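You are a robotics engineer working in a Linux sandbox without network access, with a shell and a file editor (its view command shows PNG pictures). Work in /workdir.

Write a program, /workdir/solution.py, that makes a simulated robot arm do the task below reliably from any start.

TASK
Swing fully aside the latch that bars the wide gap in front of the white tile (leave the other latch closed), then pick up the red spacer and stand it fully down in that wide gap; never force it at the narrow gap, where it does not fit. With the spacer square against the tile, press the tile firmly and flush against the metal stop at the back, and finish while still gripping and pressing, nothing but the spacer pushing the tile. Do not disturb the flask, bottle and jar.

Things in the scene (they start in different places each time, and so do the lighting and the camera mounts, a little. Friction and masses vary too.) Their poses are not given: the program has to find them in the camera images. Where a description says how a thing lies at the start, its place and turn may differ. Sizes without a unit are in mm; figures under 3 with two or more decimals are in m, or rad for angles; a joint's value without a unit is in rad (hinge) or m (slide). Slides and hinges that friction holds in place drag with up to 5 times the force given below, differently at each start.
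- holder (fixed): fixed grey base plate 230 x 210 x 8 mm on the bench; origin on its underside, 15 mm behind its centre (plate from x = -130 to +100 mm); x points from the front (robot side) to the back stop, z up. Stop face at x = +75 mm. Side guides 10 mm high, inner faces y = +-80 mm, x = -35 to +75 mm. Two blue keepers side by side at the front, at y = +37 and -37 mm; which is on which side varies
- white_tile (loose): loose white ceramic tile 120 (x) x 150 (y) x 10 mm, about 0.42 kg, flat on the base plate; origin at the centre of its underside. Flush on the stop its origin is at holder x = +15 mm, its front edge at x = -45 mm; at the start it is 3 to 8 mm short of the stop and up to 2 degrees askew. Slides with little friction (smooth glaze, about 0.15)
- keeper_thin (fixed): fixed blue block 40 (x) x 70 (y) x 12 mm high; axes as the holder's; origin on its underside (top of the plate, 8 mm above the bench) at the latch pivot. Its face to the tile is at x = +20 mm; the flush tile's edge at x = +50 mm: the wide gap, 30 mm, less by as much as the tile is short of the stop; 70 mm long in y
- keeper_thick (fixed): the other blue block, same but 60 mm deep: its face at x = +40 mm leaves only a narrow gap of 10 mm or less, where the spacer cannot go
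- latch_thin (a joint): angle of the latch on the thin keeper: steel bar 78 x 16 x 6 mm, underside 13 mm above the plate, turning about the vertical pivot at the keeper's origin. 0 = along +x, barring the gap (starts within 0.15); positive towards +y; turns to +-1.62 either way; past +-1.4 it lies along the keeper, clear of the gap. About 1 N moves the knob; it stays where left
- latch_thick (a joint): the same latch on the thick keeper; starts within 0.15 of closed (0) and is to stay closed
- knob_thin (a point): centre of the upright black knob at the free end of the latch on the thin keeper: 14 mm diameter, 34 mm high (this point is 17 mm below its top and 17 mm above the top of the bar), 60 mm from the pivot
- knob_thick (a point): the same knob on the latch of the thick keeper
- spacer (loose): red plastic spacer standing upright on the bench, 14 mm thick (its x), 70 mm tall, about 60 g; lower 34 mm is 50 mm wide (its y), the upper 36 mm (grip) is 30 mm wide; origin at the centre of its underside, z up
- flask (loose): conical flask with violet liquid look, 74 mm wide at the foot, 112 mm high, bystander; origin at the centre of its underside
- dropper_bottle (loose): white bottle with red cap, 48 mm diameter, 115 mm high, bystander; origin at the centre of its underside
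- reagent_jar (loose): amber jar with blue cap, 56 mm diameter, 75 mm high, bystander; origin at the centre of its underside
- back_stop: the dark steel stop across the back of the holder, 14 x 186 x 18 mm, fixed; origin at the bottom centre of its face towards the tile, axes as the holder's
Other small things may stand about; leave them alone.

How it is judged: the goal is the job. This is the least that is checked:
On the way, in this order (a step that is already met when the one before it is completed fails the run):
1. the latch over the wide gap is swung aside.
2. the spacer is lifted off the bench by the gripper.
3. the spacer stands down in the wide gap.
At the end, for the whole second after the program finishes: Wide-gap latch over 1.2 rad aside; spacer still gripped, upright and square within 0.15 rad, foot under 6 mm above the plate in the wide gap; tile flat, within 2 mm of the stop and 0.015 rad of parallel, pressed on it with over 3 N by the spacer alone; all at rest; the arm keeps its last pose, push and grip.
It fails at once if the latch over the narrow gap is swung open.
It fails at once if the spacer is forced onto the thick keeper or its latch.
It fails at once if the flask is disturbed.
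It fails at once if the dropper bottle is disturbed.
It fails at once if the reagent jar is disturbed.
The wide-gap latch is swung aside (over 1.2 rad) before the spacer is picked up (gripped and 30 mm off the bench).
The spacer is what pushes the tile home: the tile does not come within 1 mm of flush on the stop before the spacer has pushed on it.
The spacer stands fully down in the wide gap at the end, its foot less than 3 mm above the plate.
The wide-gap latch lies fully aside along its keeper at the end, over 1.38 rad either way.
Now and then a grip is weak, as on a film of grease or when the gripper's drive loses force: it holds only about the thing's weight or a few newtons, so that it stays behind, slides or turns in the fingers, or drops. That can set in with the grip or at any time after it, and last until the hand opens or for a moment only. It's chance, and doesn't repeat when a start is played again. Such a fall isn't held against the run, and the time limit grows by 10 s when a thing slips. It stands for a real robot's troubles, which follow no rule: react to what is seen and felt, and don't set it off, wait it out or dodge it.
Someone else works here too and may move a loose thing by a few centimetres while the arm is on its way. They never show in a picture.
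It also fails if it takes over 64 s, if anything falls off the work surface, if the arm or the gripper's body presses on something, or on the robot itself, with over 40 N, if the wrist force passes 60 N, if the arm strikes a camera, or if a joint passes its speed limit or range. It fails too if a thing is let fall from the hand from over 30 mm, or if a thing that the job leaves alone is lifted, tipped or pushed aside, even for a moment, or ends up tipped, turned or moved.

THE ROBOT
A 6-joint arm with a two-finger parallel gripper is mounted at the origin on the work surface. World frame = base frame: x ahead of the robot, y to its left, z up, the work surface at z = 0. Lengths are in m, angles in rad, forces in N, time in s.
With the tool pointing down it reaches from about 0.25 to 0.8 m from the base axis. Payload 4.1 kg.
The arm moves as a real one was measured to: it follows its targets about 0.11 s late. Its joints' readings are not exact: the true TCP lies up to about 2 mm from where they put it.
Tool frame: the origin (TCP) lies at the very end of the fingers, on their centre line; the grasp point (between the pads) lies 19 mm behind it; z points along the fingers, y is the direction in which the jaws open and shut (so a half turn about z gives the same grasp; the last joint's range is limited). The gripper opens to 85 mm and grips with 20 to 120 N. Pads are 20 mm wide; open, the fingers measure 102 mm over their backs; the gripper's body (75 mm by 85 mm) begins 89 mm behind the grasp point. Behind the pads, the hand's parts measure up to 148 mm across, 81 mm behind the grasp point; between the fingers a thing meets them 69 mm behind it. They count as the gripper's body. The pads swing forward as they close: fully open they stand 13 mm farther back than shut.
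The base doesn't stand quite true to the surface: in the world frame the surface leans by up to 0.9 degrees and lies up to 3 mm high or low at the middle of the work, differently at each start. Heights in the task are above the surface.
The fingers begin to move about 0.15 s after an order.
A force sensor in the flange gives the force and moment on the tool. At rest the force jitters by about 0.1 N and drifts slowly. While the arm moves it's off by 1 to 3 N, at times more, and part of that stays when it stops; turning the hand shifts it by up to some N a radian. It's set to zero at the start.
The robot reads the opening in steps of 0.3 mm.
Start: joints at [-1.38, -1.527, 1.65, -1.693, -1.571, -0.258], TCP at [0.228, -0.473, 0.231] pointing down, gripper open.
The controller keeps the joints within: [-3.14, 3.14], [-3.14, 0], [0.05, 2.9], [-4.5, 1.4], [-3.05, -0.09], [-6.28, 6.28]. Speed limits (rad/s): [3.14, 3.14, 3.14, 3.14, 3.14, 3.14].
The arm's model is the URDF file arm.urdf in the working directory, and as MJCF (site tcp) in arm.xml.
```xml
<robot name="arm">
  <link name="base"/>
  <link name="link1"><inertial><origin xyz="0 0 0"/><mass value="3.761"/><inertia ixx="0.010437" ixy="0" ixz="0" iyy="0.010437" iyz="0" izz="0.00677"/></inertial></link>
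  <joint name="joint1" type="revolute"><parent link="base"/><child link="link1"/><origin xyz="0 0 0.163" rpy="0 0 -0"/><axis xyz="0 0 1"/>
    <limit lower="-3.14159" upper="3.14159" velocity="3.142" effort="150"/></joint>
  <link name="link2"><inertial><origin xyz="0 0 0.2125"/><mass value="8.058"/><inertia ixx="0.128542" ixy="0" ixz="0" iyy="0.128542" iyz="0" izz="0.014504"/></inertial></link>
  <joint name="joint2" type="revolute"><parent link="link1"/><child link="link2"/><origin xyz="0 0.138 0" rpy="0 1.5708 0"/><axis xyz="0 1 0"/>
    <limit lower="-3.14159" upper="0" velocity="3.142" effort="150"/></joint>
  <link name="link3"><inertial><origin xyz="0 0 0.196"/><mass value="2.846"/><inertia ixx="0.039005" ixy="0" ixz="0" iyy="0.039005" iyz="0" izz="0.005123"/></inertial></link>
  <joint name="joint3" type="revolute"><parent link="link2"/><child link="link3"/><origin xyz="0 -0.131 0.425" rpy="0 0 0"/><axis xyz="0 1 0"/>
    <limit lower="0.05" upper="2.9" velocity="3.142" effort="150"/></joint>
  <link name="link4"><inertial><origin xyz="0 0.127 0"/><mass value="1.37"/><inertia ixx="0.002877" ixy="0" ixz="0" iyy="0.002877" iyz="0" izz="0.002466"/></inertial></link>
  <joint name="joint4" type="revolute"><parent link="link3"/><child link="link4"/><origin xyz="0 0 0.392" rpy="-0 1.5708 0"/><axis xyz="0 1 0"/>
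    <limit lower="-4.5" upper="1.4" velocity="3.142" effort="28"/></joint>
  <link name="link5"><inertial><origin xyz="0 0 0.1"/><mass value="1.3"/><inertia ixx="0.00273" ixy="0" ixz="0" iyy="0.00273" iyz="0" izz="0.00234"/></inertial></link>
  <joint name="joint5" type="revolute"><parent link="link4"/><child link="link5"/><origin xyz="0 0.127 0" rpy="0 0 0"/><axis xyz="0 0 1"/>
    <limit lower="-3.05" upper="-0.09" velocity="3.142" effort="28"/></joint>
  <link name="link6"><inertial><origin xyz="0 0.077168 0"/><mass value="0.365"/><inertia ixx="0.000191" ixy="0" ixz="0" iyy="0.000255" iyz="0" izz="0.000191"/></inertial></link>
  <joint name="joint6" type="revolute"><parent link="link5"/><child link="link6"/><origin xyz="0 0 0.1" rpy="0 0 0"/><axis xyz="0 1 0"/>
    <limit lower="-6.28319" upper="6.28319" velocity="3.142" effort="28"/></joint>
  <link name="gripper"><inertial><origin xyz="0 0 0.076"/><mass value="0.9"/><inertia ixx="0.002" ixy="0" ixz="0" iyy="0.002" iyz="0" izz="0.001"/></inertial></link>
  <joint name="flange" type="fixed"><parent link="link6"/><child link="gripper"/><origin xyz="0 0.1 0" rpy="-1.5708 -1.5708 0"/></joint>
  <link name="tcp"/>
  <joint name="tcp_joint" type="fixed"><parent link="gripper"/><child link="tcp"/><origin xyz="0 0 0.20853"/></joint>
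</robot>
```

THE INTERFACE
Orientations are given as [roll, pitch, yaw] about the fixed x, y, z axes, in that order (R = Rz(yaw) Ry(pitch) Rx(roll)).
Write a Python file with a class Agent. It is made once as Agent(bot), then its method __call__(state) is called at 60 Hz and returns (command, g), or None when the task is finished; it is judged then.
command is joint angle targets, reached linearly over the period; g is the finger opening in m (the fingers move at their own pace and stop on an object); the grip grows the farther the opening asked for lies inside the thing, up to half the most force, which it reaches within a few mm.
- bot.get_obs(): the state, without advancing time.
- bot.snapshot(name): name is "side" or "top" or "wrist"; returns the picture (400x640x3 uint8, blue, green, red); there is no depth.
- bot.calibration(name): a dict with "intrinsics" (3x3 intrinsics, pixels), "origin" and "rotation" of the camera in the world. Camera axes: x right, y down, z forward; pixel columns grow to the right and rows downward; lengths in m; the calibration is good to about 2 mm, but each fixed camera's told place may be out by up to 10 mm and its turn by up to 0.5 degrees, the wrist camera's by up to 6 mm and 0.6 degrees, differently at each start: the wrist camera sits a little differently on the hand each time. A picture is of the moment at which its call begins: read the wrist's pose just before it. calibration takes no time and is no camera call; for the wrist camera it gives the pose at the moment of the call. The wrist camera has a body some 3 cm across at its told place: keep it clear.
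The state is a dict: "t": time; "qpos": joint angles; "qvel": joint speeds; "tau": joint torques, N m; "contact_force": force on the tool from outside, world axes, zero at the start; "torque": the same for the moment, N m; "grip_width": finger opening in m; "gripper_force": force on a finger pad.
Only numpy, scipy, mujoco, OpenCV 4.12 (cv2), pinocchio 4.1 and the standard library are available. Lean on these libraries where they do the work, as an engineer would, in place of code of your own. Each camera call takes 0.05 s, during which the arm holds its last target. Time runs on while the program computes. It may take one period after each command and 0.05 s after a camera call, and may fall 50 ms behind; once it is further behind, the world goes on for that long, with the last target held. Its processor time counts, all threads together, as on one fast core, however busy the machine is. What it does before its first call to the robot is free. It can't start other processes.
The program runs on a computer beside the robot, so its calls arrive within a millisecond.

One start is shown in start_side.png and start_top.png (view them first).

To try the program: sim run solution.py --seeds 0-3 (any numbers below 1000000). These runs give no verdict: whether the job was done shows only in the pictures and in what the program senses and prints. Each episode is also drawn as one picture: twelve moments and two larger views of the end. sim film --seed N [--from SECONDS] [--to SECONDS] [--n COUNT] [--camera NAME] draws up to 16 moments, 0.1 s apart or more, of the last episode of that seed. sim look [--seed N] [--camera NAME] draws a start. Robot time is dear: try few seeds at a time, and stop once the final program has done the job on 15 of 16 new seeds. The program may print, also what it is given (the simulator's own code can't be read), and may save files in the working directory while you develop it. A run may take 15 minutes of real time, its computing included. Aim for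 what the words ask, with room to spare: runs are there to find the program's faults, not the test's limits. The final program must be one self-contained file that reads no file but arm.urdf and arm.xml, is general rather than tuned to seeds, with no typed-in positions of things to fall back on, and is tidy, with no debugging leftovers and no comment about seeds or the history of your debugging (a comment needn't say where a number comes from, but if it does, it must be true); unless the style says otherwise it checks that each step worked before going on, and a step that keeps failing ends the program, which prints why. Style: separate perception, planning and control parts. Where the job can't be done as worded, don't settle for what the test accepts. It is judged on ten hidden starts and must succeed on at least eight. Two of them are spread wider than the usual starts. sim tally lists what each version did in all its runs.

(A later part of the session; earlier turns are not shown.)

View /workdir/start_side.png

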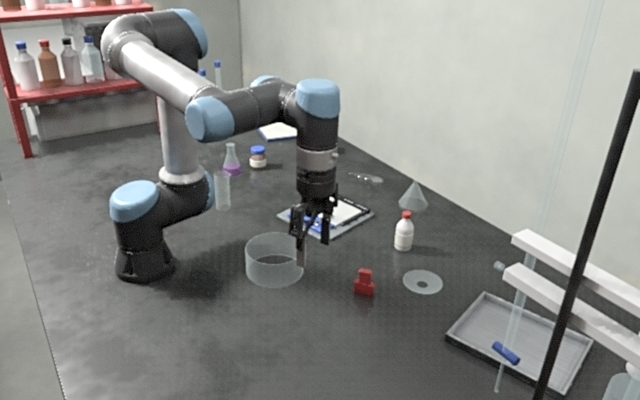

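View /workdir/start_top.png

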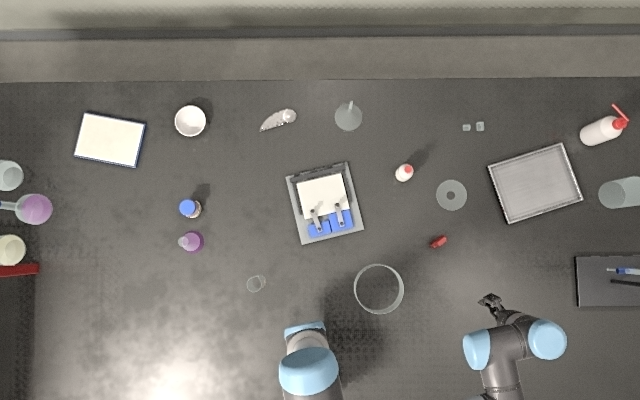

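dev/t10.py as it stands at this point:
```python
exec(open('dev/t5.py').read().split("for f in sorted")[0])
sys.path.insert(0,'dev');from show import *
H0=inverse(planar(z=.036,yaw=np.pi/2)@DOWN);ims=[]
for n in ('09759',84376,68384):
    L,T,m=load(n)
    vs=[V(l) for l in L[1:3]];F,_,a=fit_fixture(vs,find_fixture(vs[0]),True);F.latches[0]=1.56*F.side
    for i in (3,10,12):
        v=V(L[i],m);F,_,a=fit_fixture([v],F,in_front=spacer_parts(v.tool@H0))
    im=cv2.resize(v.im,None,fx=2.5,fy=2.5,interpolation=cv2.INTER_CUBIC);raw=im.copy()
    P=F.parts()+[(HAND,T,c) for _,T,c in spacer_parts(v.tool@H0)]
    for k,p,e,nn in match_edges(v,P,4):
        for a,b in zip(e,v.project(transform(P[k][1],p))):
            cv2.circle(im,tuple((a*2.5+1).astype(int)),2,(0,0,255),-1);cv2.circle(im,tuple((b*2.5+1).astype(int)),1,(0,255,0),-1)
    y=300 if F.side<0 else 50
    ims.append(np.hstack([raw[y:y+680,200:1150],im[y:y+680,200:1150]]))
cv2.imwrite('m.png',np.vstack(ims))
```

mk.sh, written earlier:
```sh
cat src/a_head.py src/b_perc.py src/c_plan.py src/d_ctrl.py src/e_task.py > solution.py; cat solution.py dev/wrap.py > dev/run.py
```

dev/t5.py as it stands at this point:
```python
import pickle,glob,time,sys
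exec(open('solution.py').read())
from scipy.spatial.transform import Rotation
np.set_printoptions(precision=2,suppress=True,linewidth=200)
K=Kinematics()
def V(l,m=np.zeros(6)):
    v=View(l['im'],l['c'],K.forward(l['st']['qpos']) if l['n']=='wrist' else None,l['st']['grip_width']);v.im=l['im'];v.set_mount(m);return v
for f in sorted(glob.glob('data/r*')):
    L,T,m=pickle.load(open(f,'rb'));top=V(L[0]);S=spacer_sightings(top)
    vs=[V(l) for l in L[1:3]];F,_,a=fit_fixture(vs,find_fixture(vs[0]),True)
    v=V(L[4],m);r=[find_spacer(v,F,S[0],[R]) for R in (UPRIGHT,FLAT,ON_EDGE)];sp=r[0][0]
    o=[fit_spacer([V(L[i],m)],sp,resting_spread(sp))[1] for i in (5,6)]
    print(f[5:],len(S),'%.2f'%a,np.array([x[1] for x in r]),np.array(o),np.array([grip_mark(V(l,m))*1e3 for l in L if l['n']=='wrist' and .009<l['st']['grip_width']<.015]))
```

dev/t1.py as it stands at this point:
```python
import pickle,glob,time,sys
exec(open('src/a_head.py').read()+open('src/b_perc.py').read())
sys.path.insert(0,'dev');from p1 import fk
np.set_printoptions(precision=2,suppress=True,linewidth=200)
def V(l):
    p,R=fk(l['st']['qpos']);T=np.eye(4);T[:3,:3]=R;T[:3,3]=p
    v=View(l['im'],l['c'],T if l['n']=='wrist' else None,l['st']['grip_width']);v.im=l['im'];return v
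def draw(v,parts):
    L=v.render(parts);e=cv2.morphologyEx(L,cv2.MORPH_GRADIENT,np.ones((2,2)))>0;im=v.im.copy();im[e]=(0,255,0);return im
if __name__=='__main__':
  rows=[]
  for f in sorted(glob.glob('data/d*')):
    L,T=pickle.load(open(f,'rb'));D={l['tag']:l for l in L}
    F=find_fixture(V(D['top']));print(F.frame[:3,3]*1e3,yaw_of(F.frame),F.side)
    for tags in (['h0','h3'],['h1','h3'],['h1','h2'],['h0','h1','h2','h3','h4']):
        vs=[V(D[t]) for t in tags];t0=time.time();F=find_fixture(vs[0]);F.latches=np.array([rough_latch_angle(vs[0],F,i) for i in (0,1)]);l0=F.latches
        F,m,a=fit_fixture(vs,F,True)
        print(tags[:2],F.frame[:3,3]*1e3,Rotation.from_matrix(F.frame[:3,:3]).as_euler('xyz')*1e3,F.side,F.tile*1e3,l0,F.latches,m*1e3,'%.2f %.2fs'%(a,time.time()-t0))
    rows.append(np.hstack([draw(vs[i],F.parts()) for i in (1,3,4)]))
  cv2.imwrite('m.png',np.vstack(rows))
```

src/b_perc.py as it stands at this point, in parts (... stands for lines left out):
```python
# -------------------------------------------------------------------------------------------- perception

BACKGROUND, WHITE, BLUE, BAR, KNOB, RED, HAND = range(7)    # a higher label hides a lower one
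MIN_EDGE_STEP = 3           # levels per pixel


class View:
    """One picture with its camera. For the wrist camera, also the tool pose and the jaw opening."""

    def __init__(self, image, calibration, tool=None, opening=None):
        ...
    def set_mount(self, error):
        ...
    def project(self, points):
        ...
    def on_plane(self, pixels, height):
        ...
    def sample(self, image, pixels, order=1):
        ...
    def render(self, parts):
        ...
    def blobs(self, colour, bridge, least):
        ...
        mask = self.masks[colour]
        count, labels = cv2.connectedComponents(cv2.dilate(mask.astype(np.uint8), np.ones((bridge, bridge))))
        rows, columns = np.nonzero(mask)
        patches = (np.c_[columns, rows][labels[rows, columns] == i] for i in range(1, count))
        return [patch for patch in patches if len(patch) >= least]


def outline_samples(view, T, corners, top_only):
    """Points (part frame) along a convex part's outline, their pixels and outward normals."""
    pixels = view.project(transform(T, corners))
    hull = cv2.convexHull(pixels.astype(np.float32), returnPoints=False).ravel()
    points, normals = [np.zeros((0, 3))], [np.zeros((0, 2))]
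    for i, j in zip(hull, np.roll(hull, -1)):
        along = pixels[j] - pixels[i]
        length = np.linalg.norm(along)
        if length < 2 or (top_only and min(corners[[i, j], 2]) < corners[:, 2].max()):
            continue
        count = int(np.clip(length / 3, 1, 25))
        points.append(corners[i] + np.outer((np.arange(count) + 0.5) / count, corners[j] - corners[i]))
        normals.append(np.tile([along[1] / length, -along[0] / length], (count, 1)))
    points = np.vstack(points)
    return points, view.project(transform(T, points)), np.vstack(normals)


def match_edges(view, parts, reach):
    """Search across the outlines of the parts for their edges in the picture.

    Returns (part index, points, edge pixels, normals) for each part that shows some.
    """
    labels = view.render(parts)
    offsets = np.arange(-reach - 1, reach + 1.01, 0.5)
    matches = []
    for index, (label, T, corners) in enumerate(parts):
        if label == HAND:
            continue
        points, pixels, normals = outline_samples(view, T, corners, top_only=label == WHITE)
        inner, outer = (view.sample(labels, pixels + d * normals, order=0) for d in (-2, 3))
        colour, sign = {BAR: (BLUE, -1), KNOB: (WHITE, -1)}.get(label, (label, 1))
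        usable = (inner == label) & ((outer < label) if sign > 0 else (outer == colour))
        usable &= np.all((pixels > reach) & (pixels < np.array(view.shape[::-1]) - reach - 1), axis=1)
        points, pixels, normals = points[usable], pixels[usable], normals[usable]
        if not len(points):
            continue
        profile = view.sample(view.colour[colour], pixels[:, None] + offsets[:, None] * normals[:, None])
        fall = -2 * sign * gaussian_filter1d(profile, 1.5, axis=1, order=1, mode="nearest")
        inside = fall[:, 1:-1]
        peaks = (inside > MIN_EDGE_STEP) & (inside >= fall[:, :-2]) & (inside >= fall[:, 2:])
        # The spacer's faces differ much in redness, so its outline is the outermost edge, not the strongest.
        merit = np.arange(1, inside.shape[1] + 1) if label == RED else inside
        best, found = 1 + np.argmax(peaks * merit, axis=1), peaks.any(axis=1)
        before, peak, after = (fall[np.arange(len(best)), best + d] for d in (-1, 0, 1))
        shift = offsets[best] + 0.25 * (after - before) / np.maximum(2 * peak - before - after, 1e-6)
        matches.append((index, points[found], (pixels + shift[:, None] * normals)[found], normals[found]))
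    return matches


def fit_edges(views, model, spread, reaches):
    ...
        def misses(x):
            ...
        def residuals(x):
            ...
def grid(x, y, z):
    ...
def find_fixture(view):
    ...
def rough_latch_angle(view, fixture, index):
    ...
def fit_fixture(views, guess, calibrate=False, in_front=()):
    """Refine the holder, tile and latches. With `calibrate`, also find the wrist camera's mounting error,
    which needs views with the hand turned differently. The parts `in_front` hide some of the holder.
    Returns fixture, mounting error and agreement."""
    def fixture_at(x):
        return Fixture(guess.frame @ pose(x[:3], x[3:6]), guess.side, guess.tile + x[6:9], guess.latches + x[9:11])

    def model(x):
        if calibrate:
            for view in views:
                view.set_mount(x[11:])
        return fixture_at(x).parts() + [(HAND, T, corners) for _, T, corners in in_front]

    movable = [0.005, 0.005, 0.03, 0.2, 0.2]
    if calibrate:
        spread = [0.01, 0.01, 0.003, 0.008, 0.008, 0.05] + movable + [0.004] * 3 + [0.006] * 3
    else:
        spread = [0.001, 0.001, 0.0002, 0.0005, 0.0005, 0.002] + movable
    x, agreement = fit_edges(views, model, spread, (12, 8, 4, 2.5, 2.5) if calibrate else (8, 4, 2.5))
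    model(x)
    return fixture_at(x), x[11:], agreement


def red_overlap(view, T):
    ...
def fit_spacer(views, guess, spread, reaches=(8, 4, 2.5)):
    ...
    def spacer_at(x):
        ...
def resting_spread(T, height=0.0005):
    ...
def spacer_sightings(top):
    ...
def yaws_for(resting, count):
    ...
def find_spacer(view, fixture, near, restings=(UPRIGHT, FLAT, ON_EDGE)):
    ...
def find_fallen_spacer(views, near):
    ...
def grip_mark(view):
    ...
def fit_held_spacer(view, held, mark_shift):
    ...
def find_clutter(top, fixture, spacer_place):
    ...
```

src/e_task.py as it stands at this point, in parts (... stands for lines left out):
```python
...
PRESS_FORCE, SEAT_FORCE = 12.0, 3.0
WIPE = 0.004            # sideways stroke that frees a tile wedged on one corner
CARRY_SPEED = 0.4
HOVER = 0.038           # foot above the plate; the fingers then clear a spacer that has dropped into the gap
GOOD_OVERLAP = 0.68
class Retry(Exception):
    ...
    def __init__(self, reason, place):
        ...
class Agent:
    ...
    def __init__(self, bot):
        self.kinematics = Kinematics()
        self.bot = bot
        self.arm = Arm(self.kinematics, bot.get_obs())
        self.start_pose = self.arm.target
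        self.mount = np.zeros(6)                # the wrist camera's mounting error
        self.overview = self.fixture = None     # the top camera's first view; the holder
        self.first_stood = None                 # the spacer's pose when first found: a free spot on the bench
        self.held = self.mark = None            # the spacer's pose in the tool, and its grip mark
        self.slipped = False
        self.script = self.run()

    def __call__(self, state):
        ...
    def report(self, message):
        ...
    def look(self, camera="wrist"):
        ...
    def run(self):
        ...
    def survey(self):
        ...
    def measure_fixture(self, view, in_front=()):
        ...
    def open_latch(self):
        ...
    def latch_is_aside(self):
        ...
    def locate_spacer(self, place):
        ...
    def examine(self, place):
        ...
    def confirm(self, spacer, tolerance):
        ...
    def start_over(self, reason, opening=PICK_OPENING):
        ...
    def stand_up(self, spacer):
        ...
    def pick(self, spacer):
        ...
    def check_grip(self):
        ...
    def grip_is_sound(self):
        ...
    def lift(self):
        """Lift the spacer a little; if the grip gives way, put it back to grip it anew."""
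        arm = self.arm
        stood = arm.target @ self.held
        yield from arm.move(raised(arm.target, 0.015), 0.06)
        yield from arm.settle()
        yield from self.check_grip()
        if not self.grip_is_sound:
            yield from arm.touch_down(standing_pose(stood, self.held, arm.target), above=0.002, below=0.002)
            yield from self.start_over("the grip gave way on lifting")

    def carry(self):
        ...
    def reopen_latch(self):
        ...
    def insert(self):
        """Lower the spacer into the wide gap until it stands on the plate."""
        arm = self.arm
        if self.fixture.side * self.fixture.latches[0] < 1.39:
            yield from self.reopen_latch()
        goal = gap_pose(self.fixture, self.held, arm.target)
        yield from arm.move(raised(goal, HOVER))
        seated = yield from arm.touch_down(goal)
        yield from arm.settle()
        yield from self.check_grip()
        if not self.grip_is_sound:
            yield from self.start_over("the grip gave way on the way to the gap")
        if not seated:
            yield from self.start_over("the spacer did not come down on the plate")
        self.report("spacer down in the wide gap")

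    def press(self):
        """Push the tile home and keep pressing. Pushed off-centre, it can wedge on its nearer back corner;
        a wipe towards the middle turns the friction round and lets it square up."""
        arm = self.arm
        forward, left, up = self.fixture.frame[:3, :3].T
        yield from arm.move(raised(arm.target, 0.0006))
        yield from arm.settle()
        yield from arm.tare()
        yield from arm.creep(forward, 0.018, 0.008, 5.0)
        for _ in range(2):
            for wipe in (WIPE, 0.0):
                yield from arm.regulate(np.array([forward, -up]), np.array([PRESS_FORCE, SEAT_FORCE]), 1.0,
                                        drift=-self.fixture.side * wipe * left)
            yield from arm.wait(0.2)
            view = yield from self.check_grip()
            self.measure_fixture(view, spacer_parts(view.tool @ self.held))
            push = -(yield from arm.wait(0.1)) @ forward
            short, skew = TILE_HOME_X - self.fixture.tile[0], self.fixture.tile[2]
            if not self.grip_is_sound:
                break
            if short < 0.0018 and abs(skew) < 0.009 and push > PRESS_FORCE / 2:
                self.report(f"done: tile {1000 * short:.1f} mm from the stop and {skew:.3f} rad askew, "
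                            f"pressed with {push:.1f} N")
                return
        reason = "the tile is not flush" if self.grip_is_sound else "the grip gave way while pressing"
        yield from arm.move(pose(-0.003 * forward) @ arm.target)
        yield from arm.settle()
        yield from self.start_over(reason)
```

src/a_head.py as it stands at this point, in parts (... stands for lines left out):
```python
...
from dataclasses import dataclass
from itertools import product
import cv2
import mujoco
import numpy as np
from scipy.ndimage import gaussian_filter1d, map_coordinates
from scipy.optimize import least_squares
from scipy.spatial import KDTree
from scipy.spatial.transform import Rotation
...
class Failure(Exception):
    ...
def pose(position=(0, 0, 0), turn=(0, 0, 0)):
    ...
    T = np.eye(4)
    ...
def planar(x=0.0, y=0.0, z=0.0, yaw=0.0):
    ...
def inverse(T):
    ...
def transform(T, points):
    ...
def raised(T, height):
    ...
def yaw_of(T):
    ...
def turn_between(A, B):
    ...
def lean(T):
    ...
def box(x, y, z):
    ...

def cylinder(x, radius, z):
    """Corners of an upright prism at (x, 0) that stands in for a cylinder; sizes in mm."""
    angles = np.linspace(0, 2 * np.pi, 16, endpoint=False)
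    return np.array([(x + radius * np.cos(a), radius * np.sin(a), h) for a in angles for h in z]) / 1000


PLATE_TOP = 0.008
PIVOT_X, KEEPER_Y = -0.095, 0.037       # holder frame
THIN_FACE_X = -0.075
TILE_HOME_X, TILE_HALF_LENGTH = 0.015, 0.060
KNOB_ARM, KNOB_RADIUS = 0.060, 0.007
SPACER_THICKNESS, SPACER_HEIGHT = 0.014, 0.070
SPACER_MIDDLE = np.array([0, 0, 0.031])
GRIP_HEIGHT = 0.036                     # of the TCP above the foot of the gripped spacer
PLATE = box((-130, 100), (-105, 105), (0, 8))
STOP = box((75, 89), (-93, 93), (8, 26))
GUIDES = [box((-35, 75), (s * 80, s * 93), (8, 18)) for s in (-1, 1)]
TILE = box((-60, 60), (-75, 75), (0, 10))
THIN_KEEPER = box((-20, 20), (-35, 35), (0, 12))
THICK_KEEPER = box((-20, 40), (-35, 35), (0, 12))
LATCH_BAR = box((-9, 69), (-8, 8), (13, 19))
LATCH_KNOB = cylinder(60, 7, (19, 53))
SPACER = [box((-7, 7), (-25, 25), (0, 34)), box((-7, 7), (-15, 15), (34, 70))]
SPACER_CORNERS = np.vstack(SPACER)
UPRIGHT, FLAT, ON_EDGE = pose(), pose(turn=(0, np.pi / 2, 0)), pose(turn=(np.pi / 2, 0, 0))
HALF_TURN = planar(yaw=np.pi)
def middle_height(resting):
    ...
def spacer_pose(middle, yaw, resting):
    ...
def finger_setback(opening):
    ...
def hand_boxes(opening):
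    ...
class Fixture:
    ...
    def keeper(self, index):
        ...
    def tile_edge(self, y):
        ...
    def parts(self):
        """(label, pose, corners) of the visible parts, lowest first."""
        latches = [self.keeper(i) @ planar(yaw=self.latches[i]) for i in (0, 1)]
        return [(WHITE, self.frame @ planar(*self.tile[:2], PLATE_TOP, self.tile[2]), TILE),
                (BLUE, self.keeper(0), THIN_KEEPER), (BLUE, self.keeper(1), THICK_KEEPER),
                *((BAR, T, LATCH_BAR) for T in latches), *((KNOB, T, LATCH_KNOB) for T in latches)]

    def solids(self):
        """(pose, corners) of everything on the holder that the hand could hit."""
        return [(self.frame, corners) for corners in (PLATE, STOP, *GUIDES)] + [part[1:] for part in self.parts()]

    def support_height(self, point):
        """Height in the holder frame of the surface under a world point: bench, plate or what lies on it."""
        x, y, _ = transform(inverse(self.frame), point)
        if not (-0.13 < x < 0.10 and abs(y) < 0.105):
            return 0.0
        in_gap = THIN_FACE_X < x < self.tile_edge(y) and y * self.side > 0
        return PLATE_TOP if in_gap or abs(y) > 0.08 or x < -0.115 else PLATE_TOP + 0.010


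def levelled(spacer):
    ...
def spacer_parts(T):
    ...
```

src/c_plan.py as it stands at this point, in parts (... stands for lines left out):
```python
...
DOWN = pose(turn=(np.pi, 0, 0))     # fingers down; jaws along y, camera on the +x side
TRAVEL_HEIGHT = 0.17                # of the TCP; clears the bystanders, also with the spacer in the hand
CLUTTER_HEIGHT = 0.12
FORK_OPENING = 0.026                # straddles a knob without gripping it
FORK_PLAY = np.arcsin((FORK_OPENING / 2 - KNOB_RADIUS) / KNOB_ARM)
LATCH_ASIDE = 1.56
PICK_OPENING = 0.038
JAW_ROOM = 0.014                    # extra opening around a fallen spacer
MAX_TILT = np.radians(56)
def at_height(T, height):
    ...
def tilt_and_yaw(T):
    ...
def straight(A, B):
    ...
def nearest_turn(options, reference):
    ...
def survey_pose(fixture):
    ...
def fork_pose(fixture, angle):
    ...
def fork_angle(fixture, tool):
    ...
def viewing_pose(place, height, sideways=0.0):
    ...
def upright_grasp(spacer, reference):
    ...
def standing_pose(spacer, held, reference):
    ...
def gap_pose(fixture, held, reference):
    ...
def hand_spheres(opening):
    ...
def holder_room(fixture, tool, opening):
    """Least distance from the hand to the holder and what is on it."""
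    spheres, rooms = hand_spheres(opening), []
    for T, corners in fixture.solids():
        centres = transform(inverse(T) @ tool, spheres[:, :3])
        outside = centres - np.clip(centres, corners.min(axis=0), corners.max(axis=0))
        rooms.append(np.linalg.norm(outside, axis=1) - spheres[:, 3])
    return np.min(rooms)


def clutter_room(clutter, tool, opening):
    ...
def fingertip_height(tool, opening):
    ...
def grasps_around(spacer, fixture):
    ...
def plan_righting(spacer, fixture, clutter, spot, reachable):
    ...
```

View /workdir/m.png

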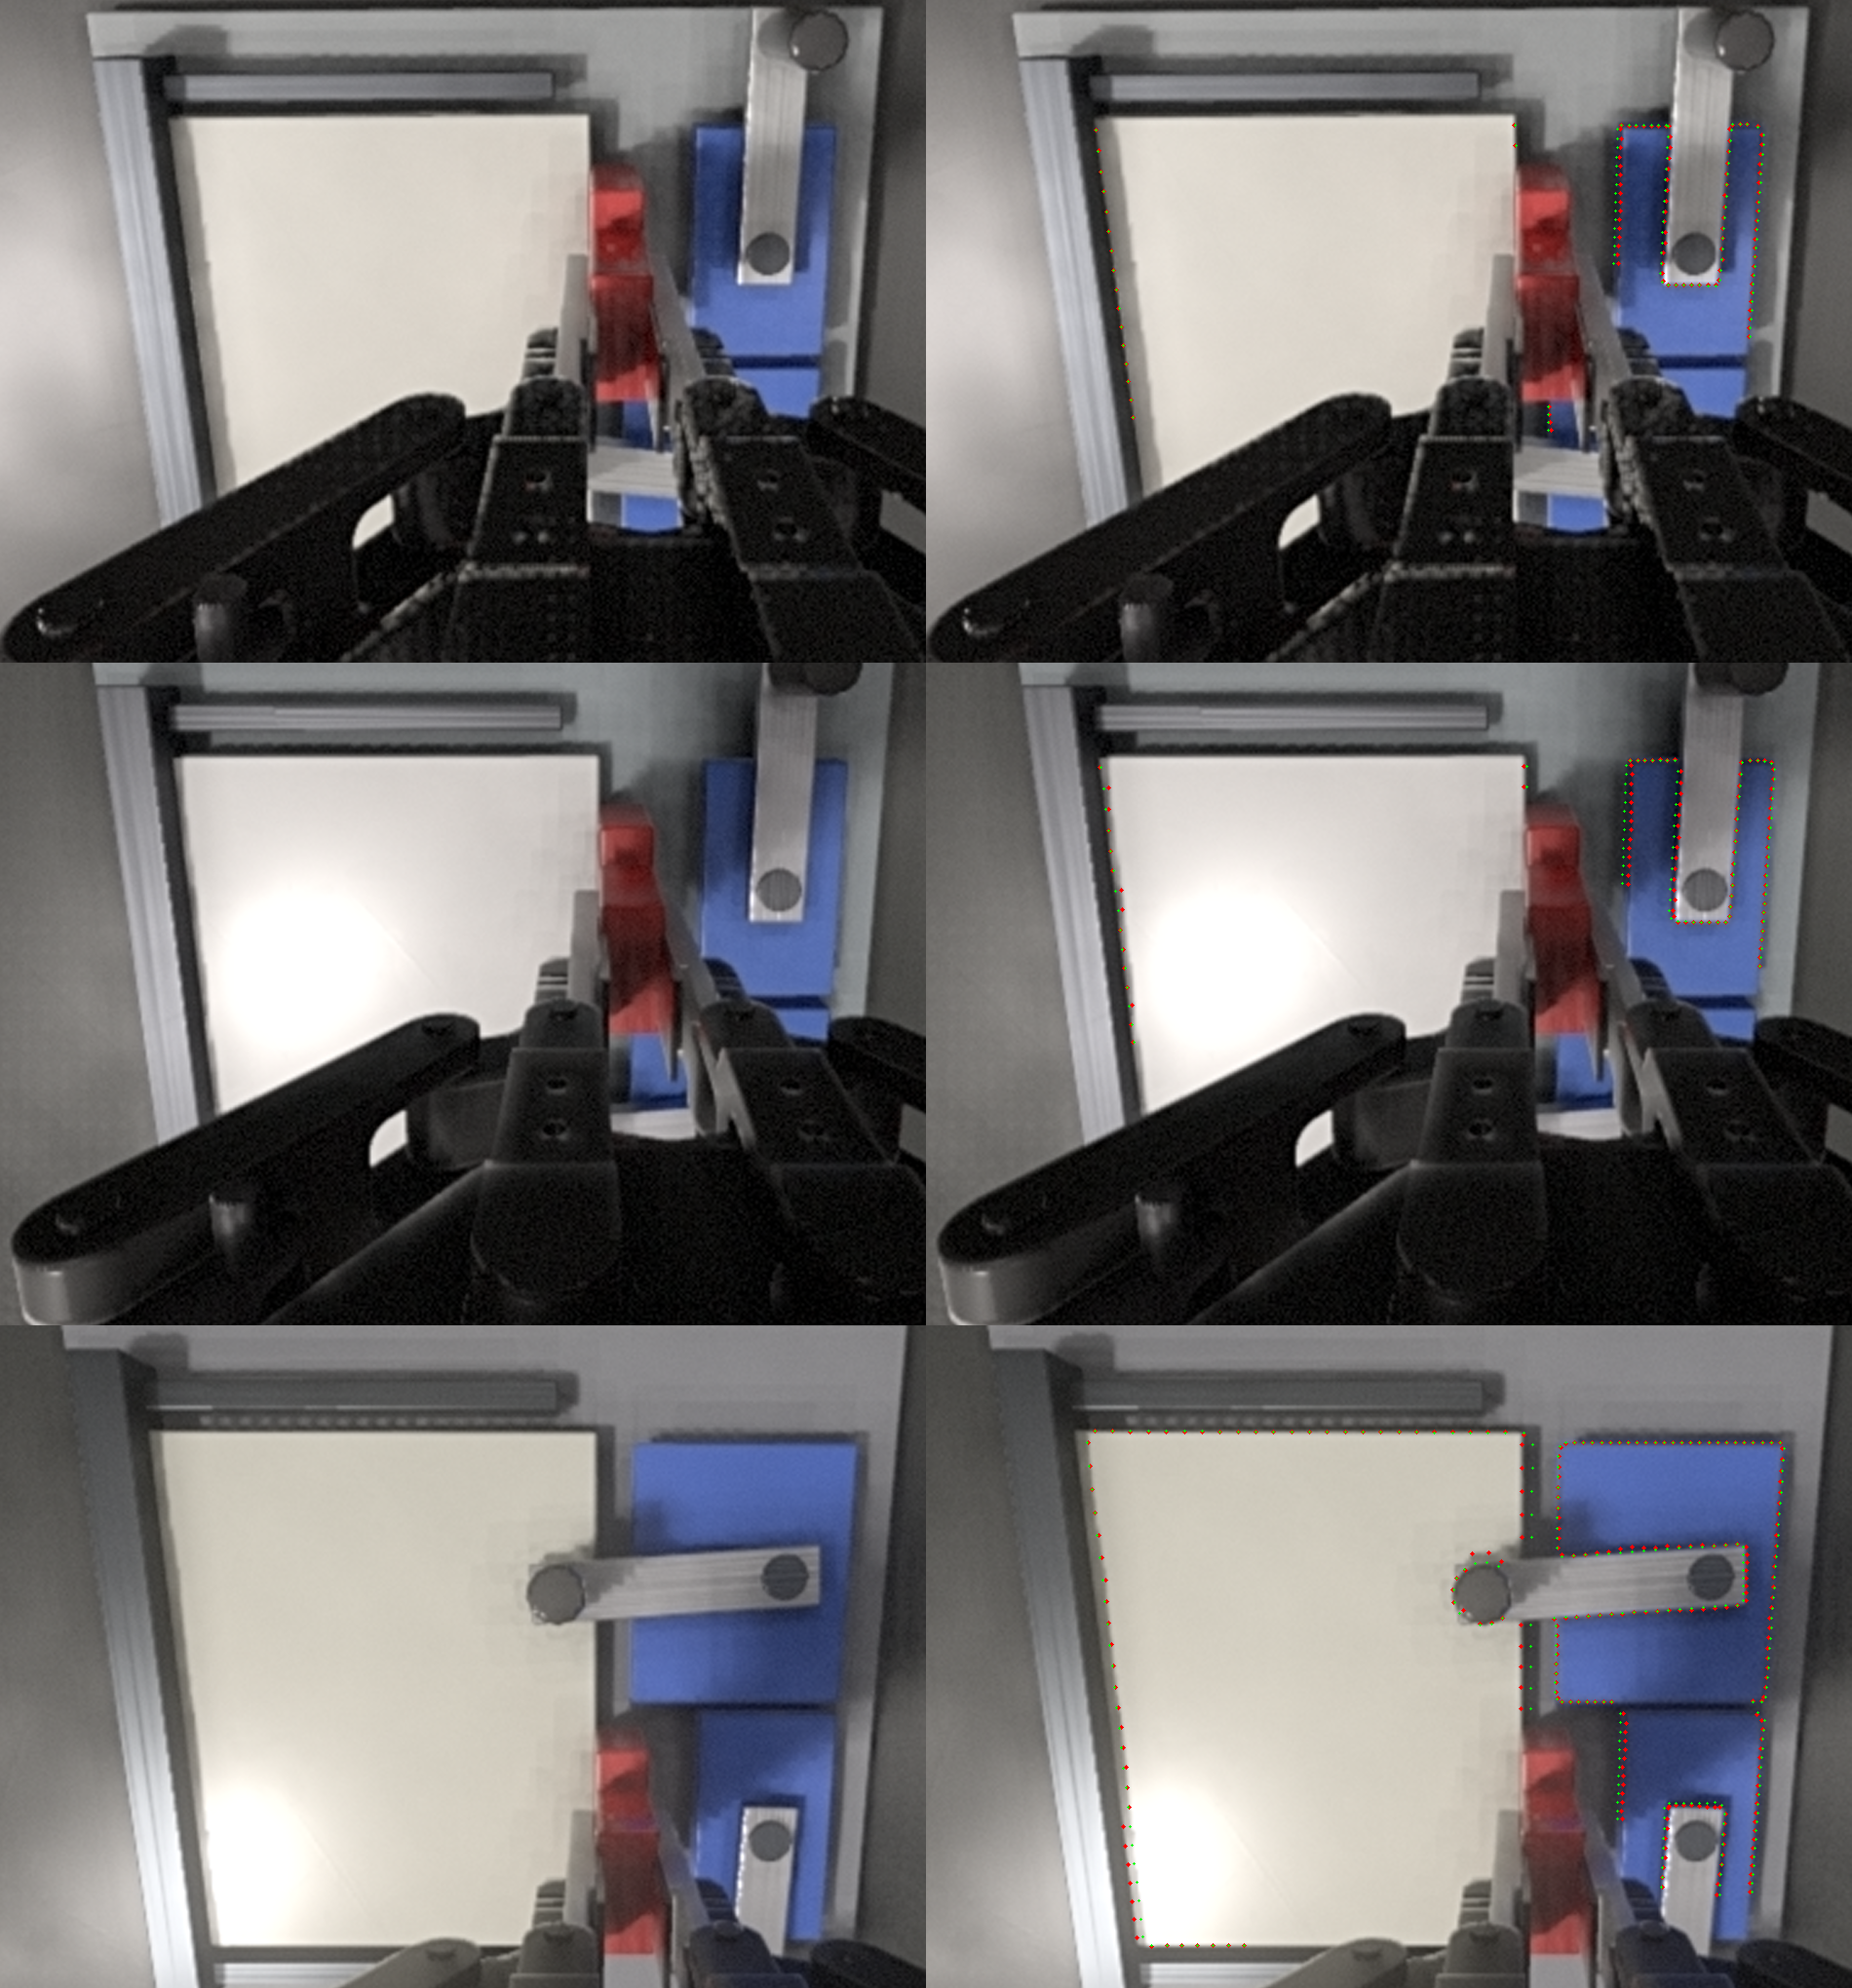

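```bash
cd /workdir; cat > dev/t11.py <<'E'
exec(open('dev/t5.py').read().split("for f in sorted")[0])
H0=inverse(planar(z=.036,yaw=np.pi/2)@DOWN)
for f in sorted(glob.glob('data/r*')):
    L,T,m=pickle.load(open(f,'rb'));last=L[-1]
    if np.linalg.norm(last['st']['contact_force'])<6: continue
    vs=[V(l) for l in L[1:3]];F,m,a=fit_fixture(vs,find_fixture(vs[0]),True);F.latches[0]=1.55*F.side;t0=F.tile*1e3;out=[]
    F,_,a3=fit_fixture([V(L[3],m)],F)
    for l in [l for l in L[4:] if l['n']=='wrist' and l['st']['grip_width']<.015 and K.forward(l['st']['qpos'])[2,3]<.1 and F.support_height(K.forward(l['st']['qpos'])[:3,3])>0]:
        v=V(l,m)
        if .06<v.tool[2,3] or np.linalg.norm(l['st']['contact_force'])>6:
            F,_,a2=fit_fixture([v],F,in_front=spacer_parts(v.tool@H0));out.append((F.tile[[0,2]]*1e3).round(1))
    print(f[5:11],F.side,t0[[0,2]],'%.2f %.2f %.2f'%(a,a3,a2),*out)
E
python dev/t11.py; python - <<'E'
def sub(s,a,b):
    assert a in s,a
    return s.replace(a,b)
s=open('src/b_perc.py').read()
s=sub(s,"def outline_samples(view, T, corners, top_only):","def outline_samples(view, T, corners):")
s=sub(s,"if length < 2 or (top_only and min(corners[[i, j], 2]) < corners[:, 2].max()):","if length < 2:")
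s=sub(s,"        points, pixels, normals = outline_samples(view, T, corners, top_only=label == WHITE)\n        inner, outer = (view.sample(labels, pixels + d * normals, order=0) for d in (-2, 3))","""        if label == WHITE:      # the tile's sides are in shade, so its edge is that of its top
            corners = corners[corners[:, 2] > 0]
        points, pixels, normals = outline_samples(view, T, corners)
        inner, outer = (view.sample(labels, pixels + d * normals, order=0) for d in (-2, 3))""")
s=sub(s,"""        # The spacer's faces differ much in redness, so its outline is the outermost edge, not the strongest.
        merit = np.arange(1, inside.shape[1] + 1) if label == RED else inside
""","""        if label == RED:        # its faces differ much in redness: take the outermost edge
            merit = np.arange(1, inside.shape[1] + 1)
        elif label == WHITE:    # relative contrast tells its edge from that of a shadow on it
            merit = inside / (profile[:, 1:-1] + 1)
        else:
            merit = inside
""")
open('src/b_perc.py','w').write(s)
s=open('src/e_task.py').read()
s=sub(s,'''        reason = "the tile is not flush" if''','''        if self.grip_is_sound:
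            self.failed_presses += 1
            if self.failed_presses > 1:
                raise Failure(f"the tile does not come flush: {result}")
        reason = "the tile is not flush" if''')
s=sub(s,'''                self.report(f"done: tile {1000 * short:.1f} mm from the stop and {skew:.3f} rad askew, "
                            f"pressed with {push:.1f} N")
''','''                self.report(f"done: {result}")
''')
s=sub(s,'''            if not self.grip_is_sound:
                break
''','''            result = f"tile {1000 * short:.1f} mm from the stop and {skew:.3f} rad askew, pressed with {push:.1f} N"
            if not self.grip_is_sound:
                break
''')
s=sub(s,"        self.slipped = False\n        self.script","        self.slipped = False\n        self.failed_presses = 0\n        self.script")
open('src/e_task.py','w').write(s)
E
sh mk.sh; echo; python dev/t11.py
```

```text
r09759 -1 [10.17  5.17] 0.96 0.97 0.84 [9.4 8. ] [15.1 10.4] [15.  12.3]
r16448 -1 [11.5  34.14] 0.93 0.92 0.81 [11.2 34.1] [11.2 34.9] [15.2  3. ]
r20433 1 [9.65 6.23] 0.95 0.98 0.86 [9.4 7.6] [15.3  1.9]
r22153 -1 [ 9.75 -3.02] 0.89 0.88 0.73 [9.4 2.3] [15.2  1.3]
r26405 -1 [ 10.44 -14.51] 0.95 0.99 0.79 [ 10.1 -14.7] [15.1  2.4]
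r27017 1 [  9.9  -27.91] 0.94 0.95 0.87 [  9.6 -26.3] [15.4  3.4]
r30289 1 [  8.19 -17.3 ] 0.93 0.95 0.88 [  7.7 -16.7] [15.   1.4]
r30409 1 [ 7.67 21.92] 0.91 0.94 0.89 [  9.2 -22.6] [15.3  2.6]
r38135 -1 [ 9.88 31.02] 0.95 0.99 0.79 [ 9.4 24.5] [15.1 -4.3]
r60639 1 [ 11.57 -13.28] 0.92 0.93 0.88 [ 11.3 -10.7] [15.3  1.3]
r68384 1 [  8.41 -34.94] 0.93 0.96 0.77 [  8.1 -33.8] [12.9 -3.3] [14.  -5.3]
r70934 1 [ 12.06 -32.08] 0.91 0.99 0.88 [ 12.1 -32.7] [15.3 -1. ]
r71491 -1 [ 11.1  -24.63] 0.97 0.99 0.79 [ 10.6 -24.1] [14.9 -0.2]
r71739 -1 [ 9.08 -1.71] 0.96 0.98 0.74 [8.4 0.2] [15.   2.8]
r74014 1 [ 8.39 12.13] 0.94 0.96 0.88 [ 8.1 14.1] [ 8.2 14. ] [15.1  3.4]
r74117 1 [  8.36 -20.37] 0.95 0.97 0.86 [  7.9 -21.3] [  7.9 -20.9] [14.9  1.7]
r78634 1 [ 11.1  -19.19] 0.89 0.96 0.83 [ 11.  -17.6] [13.7  2.7] [13.8  4.9] [13.6  0.8] [15.1  4.2]
r79733 -1 [10.79 25.27] 0.90 0.87 0.77 [10.4 20.8] [14.9 -5. ]
r83489 1 [12.17  2.36] 0.94 0.98 0.83 [11.9  3.9] [11.9  3.8] [11.9  4.4] [15.3  2.1]
r84376 -1 [ 9.62 -2.59] 0.96 0.99 0.67 [ 9.1 -1.7] [14.6  3.2]
r87560 -1 [ 11.49 -25.16] 0.92 0.87 0.87 [ 10.8 -24.6] [14.8  1.6]
r92356 1 [12.11 -9.38] 0.92 0.95 0.87 [ 11.9 -11.8] [15.3 -1.1]
r95670 1 [12.14 -8.76] 0.94 0.93 0.80 [11.8 -9.6] [15.3 -0.8]
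r99361 1 [11.83 16.46] 0.94 0.99 0.93 [11.7 18.3] [15.2  1.2]

r09759 -1 [10.17  5.17] 0.96 0.97 0.87 [9.5 6.2] [15.1  6.9] [15.1  9.2]
r16448 -1 [11.49 33.89] 0.93 0.91 0.84 [11.2 33.9] [11.2 34.2] [15.2  1.4]
r20433 1 [9.45 6.6 ] 0.95 0.98 0.87 [9.3 7.2] [15.3  1.8]
r22153 -1 [ 9.82 -2.42] 0.88 0.85 0.78 [ 9.5 -0.9] [15.1  1.2]
r26405 -1 [ 10.44 -14.51] 0.95 0.99 0.83 [ 10.1 -14.6] [15.1  2. ]
r27017 1 [  9.76 -27.47] 0.94 0.95 0.86 [  9.6 -26.5] [15.3  3.3]
r30289 1 [  7.98 -16.74] 0.93 0.95 0.88 [  7.7 -17.3] [15.  1.]
r30409 1 [ 7.35 22.01] 0.92 0.94 0.89 [  9.  -23.5] [15.2  2.6]
r38135 -1 [ 9.87 30.9 ] 0.95 0.99 0.83 [ 9.4 31.3] [15.1 -1.7]
r60639 1 [ 11.37 -13.07] 0.92 0.93 0.89 [ 11.4 -10.8] [15.3  1.1]
r68384 1 [  8.24 -34.47] 0.93 0.96 0.89 [  8.1 -34. ] [14.5 -3.4] [15.5  1.3]
r70934 1 [ 11.88 -32.32] 0.91 0.99 0.88 [ 12.  -32.8] [15.3 -1. ]
r71491 -1 [ 11.1  -24.63] 0.97 0.99 0.83 [ 10.6 -22.5] [14.9 -1.4]
r71739 -1 [ 9.08 -1.71] 0.96 0.98 0.79 [ 8.4 -1.2] [15.  3.]
r74014 1 [ 8.24 11.52] 0.95 0.96 0.88 [ 8.2 14.2] [ 8.2 14. ] [15.1  3.2]
r74117 1 [  8.26 -20.18] 0.95 0.97 0.86 [  7.8 -21.5] [  7.9 -21. ] [14.9  1.5]
r78634 1 [ 10.97 -18.77] 0.89 0.96 0.87 [ 11.  -17.7] [15.2  3.3] [15.3  4. ] [15.   3.4] [15.3  4.1]
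r79733 -1 [10.96 24.24] 0.88 0.85 0.81 [10.4 24.7] [14.9 -6.6]
r83489 1 [11.98  2.46] 0.94 0.97 0.83 [12.   4.4] [12.   4.5] [12.   4.9] [15.3  2. ]
r84376 -1 [ 9.62 -2.59] 0.96 0.99 0.75 [ 9.1 -2.2] [14.6  2.8]
r87560 -1 [ 11.49 -25.15] 0.92 0.87 0.90 [ 10.9 -24.8] [14.9  0.3]
r92356 1 [12.05 -9.09] 0.92 0.95 0.89 [ 12.  -10.9] [15.4 -2.3]
r95670 1 [11.93 -8.92] 0.94 0.92 0.80 [11.9 -8.7] [15.3 -0.8]
r99361 1 [11.7  16.24] 0.94 0.99 0.93 [11.6 17.7] [15.2  1.2]
```

```bash
cd /workdir; python - <<'E'
def sub(s,a,b):
    assert a in s,a
    return s.replace(a,b)
s=open('src/a_head.py').read()
s=sub(s,"        return [(WHITE, self.frame @","        return [(GREY, self.frame, PLATE), *((STEEL, self.frame, corners) for corners in (STOP, *GUIDES)),\n                (WHITE, self.frame @")
a=s.index("    def solids");b=s.index("    def support_height")
s=s[:a]+s[b:]
s=sub(s,"(label, pose, corners) of the visible parts","(label, pose, corners) of the parts")
s=sub(s,"PLATE_TOP = 0.008\n","# Kinds of part; in a picture a later one hides an earlier one.\nBACKGROUND, GREY, STEEL, WHITE, BLUE, BAR, KNOB, RED, HAND = range(9)\n\nPLATE_TOP = 0.008\n")
open('src/a_head.py','w').write(s)
s=open('src/c_plan.py').read()
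s=sub(s,"for T, corners in fixture.solids():","for _, T, corners in fixture.parts():")
open('src/c_plan.py','w').write(s)
s=open('src/b_perc.py').read()
s=sub(s,"BACKGROUND, WHITE, BLUE, BAR, KNOB, RED, HAND = range(7)    # a higher label hides a lower one\n","""# The colour that shows each part's edge: +1 if the part has it, -1 if the part is seen against it.
EDGE_COLOUR = {GREY: (WHITE, 1), WHITE: (WHITE, 1), BLUE: (BLUE, 1), RED: (RED, 1), BAR: (BLUE, -1), KNOB: (WHITE, -1)}
""")
s=sub(s,"if label == HAND:\n            continue","if label not in EDGE_COLOUR:\n            continue")
s=sub(s,"if label == WHITE:      # the tile's sides are in shade, so its edge is that of its top","if label in (GREY, WHITE):      # the sides of plate and tile are in shade, so only their tops show")
s=sub(s,"{BAR: (BLUE, -1), KNOB: (WHITE, -1)}.get(label, (label, 1))","EDGE_COLOUR[label]")
s=sub(s,"0.0005, 0.0005, 0.002] + movable","0.0005, 0.0005, 0.006] + movable")
open('src/b_perc.py','w').write(s)
E
sh mk.sh; python dev/t11.py; python dev/t10.py
```

View /workdir/m.png

```text
r09759 -1 [ 9.79 -1.43] 0.96 0.98 0.86 [9.4 3.1] [14.7  4.6] [14.7  7.1]
r16448 -1 [11.04 32.95] 0.94 0.92 0.86 [10.9 36.5] [10.8 37.4] [14.8  5.2]
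r20433 1 [9.38 6.85] 0.96 0.98 0.89 [9.2 6.6] [15.2  0.4]
r22153 -1 [9.22 0.39] 0.91 0.90 0.81 [9.2 4.7] [14.8  7.4]
r26405 -1 [ 10.15 -15.45] 0.95 0.98 0.87 [  9.8 -12.1] [14.6  5.3]
r27017 1 [  9.74 -27.13] 0.95 0.98 0.87 [  9.6 -27.2] [15.3  1.6]
r30289 1 [  8.05 -16.87] 0.94 0.97 0.90 [  7.8 -17.6] [15.   0.1]
r30409 1 [ 7.33 22.23] 0.94 0.93 0.91 [  9.  -24.3] [15.2  1.3]
r38135 -1 [ 9.49 33.14] 0.97 0.99 0.88 [ 9.2 36.7] [14.8  3.6]
r60639 1 [ 11.29 -13.48] 0.93 0.94 0.89 [ 11.4 -11.1] [15.2  0.8]
r68384 1 [  8.2  -34.61] 0.95 0.96 0.89 [  8.1 -34.3] [15.2  1.7] [15.3  2. ]
r70934 1 [ 11.89 -32.28] 0.93 0.99 0.90 [ 12.  -32.6] [15.2 -0.7]
r71491 -1 [ 10.9  -25.23] 0.97 0.99 0.88 [ 10.6 -19.6] [14.8  2.5]
r71739 -1 [ 8.49 -1.96] 0.95 0.97 0.83 [8.1 0.6] [14.5  6.6]
r74014 1 [ 8.29 11.54] 0.95 0.97 0.89 [ 8.2 13.4] [ 8.3 12.8] [15.1  1.7]
r74117 1 [  8.36 -19.1 ] 0.96 0.99 0.88 [  8.1 -20. ] [  8.1 -19.8] [15.1  1.5]
r78634 1 [ 10.92 -18.9 ] 0.92 0.94 0.89 [ 10.9 -18.5] [15.   1.6] [15.1  2.5] [14.9  1.6] [15.2  2.3]
r79733 -1 [10.47 32.91] 0.93 0.89 0.82 [10.2 36.3] [14.5  6.7]
r83489 1 [12.02  3.63] 0.95 0.97 0.85 [12.  6.] [12.   5.7] [12.   5.7] [15.2  2.5]
r84376 -1 [ 9.47 -3.97] 0.96 0.98 0.80 [ 9.1 -0.6] [14.4  5.8]
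r87560 -1 [ 11.13 -25.87] 0.94 0.88 0.92 [ 10.8 -21.5] [14.7  2.6]
r92356 1 [12.02 -8.64] 0.93 0.96 0.88 [ 12.1 -10.7] [15.4 -2.8]
r95670 1 [11.95 -8.54] 0.96 0.94 0.82 [12.  -7.2] [15.2  0.8]
r99361 1 [11.6  16.05] 0.95 0.99 0.92 [11.5 16.7] [15.1  1.7]
```

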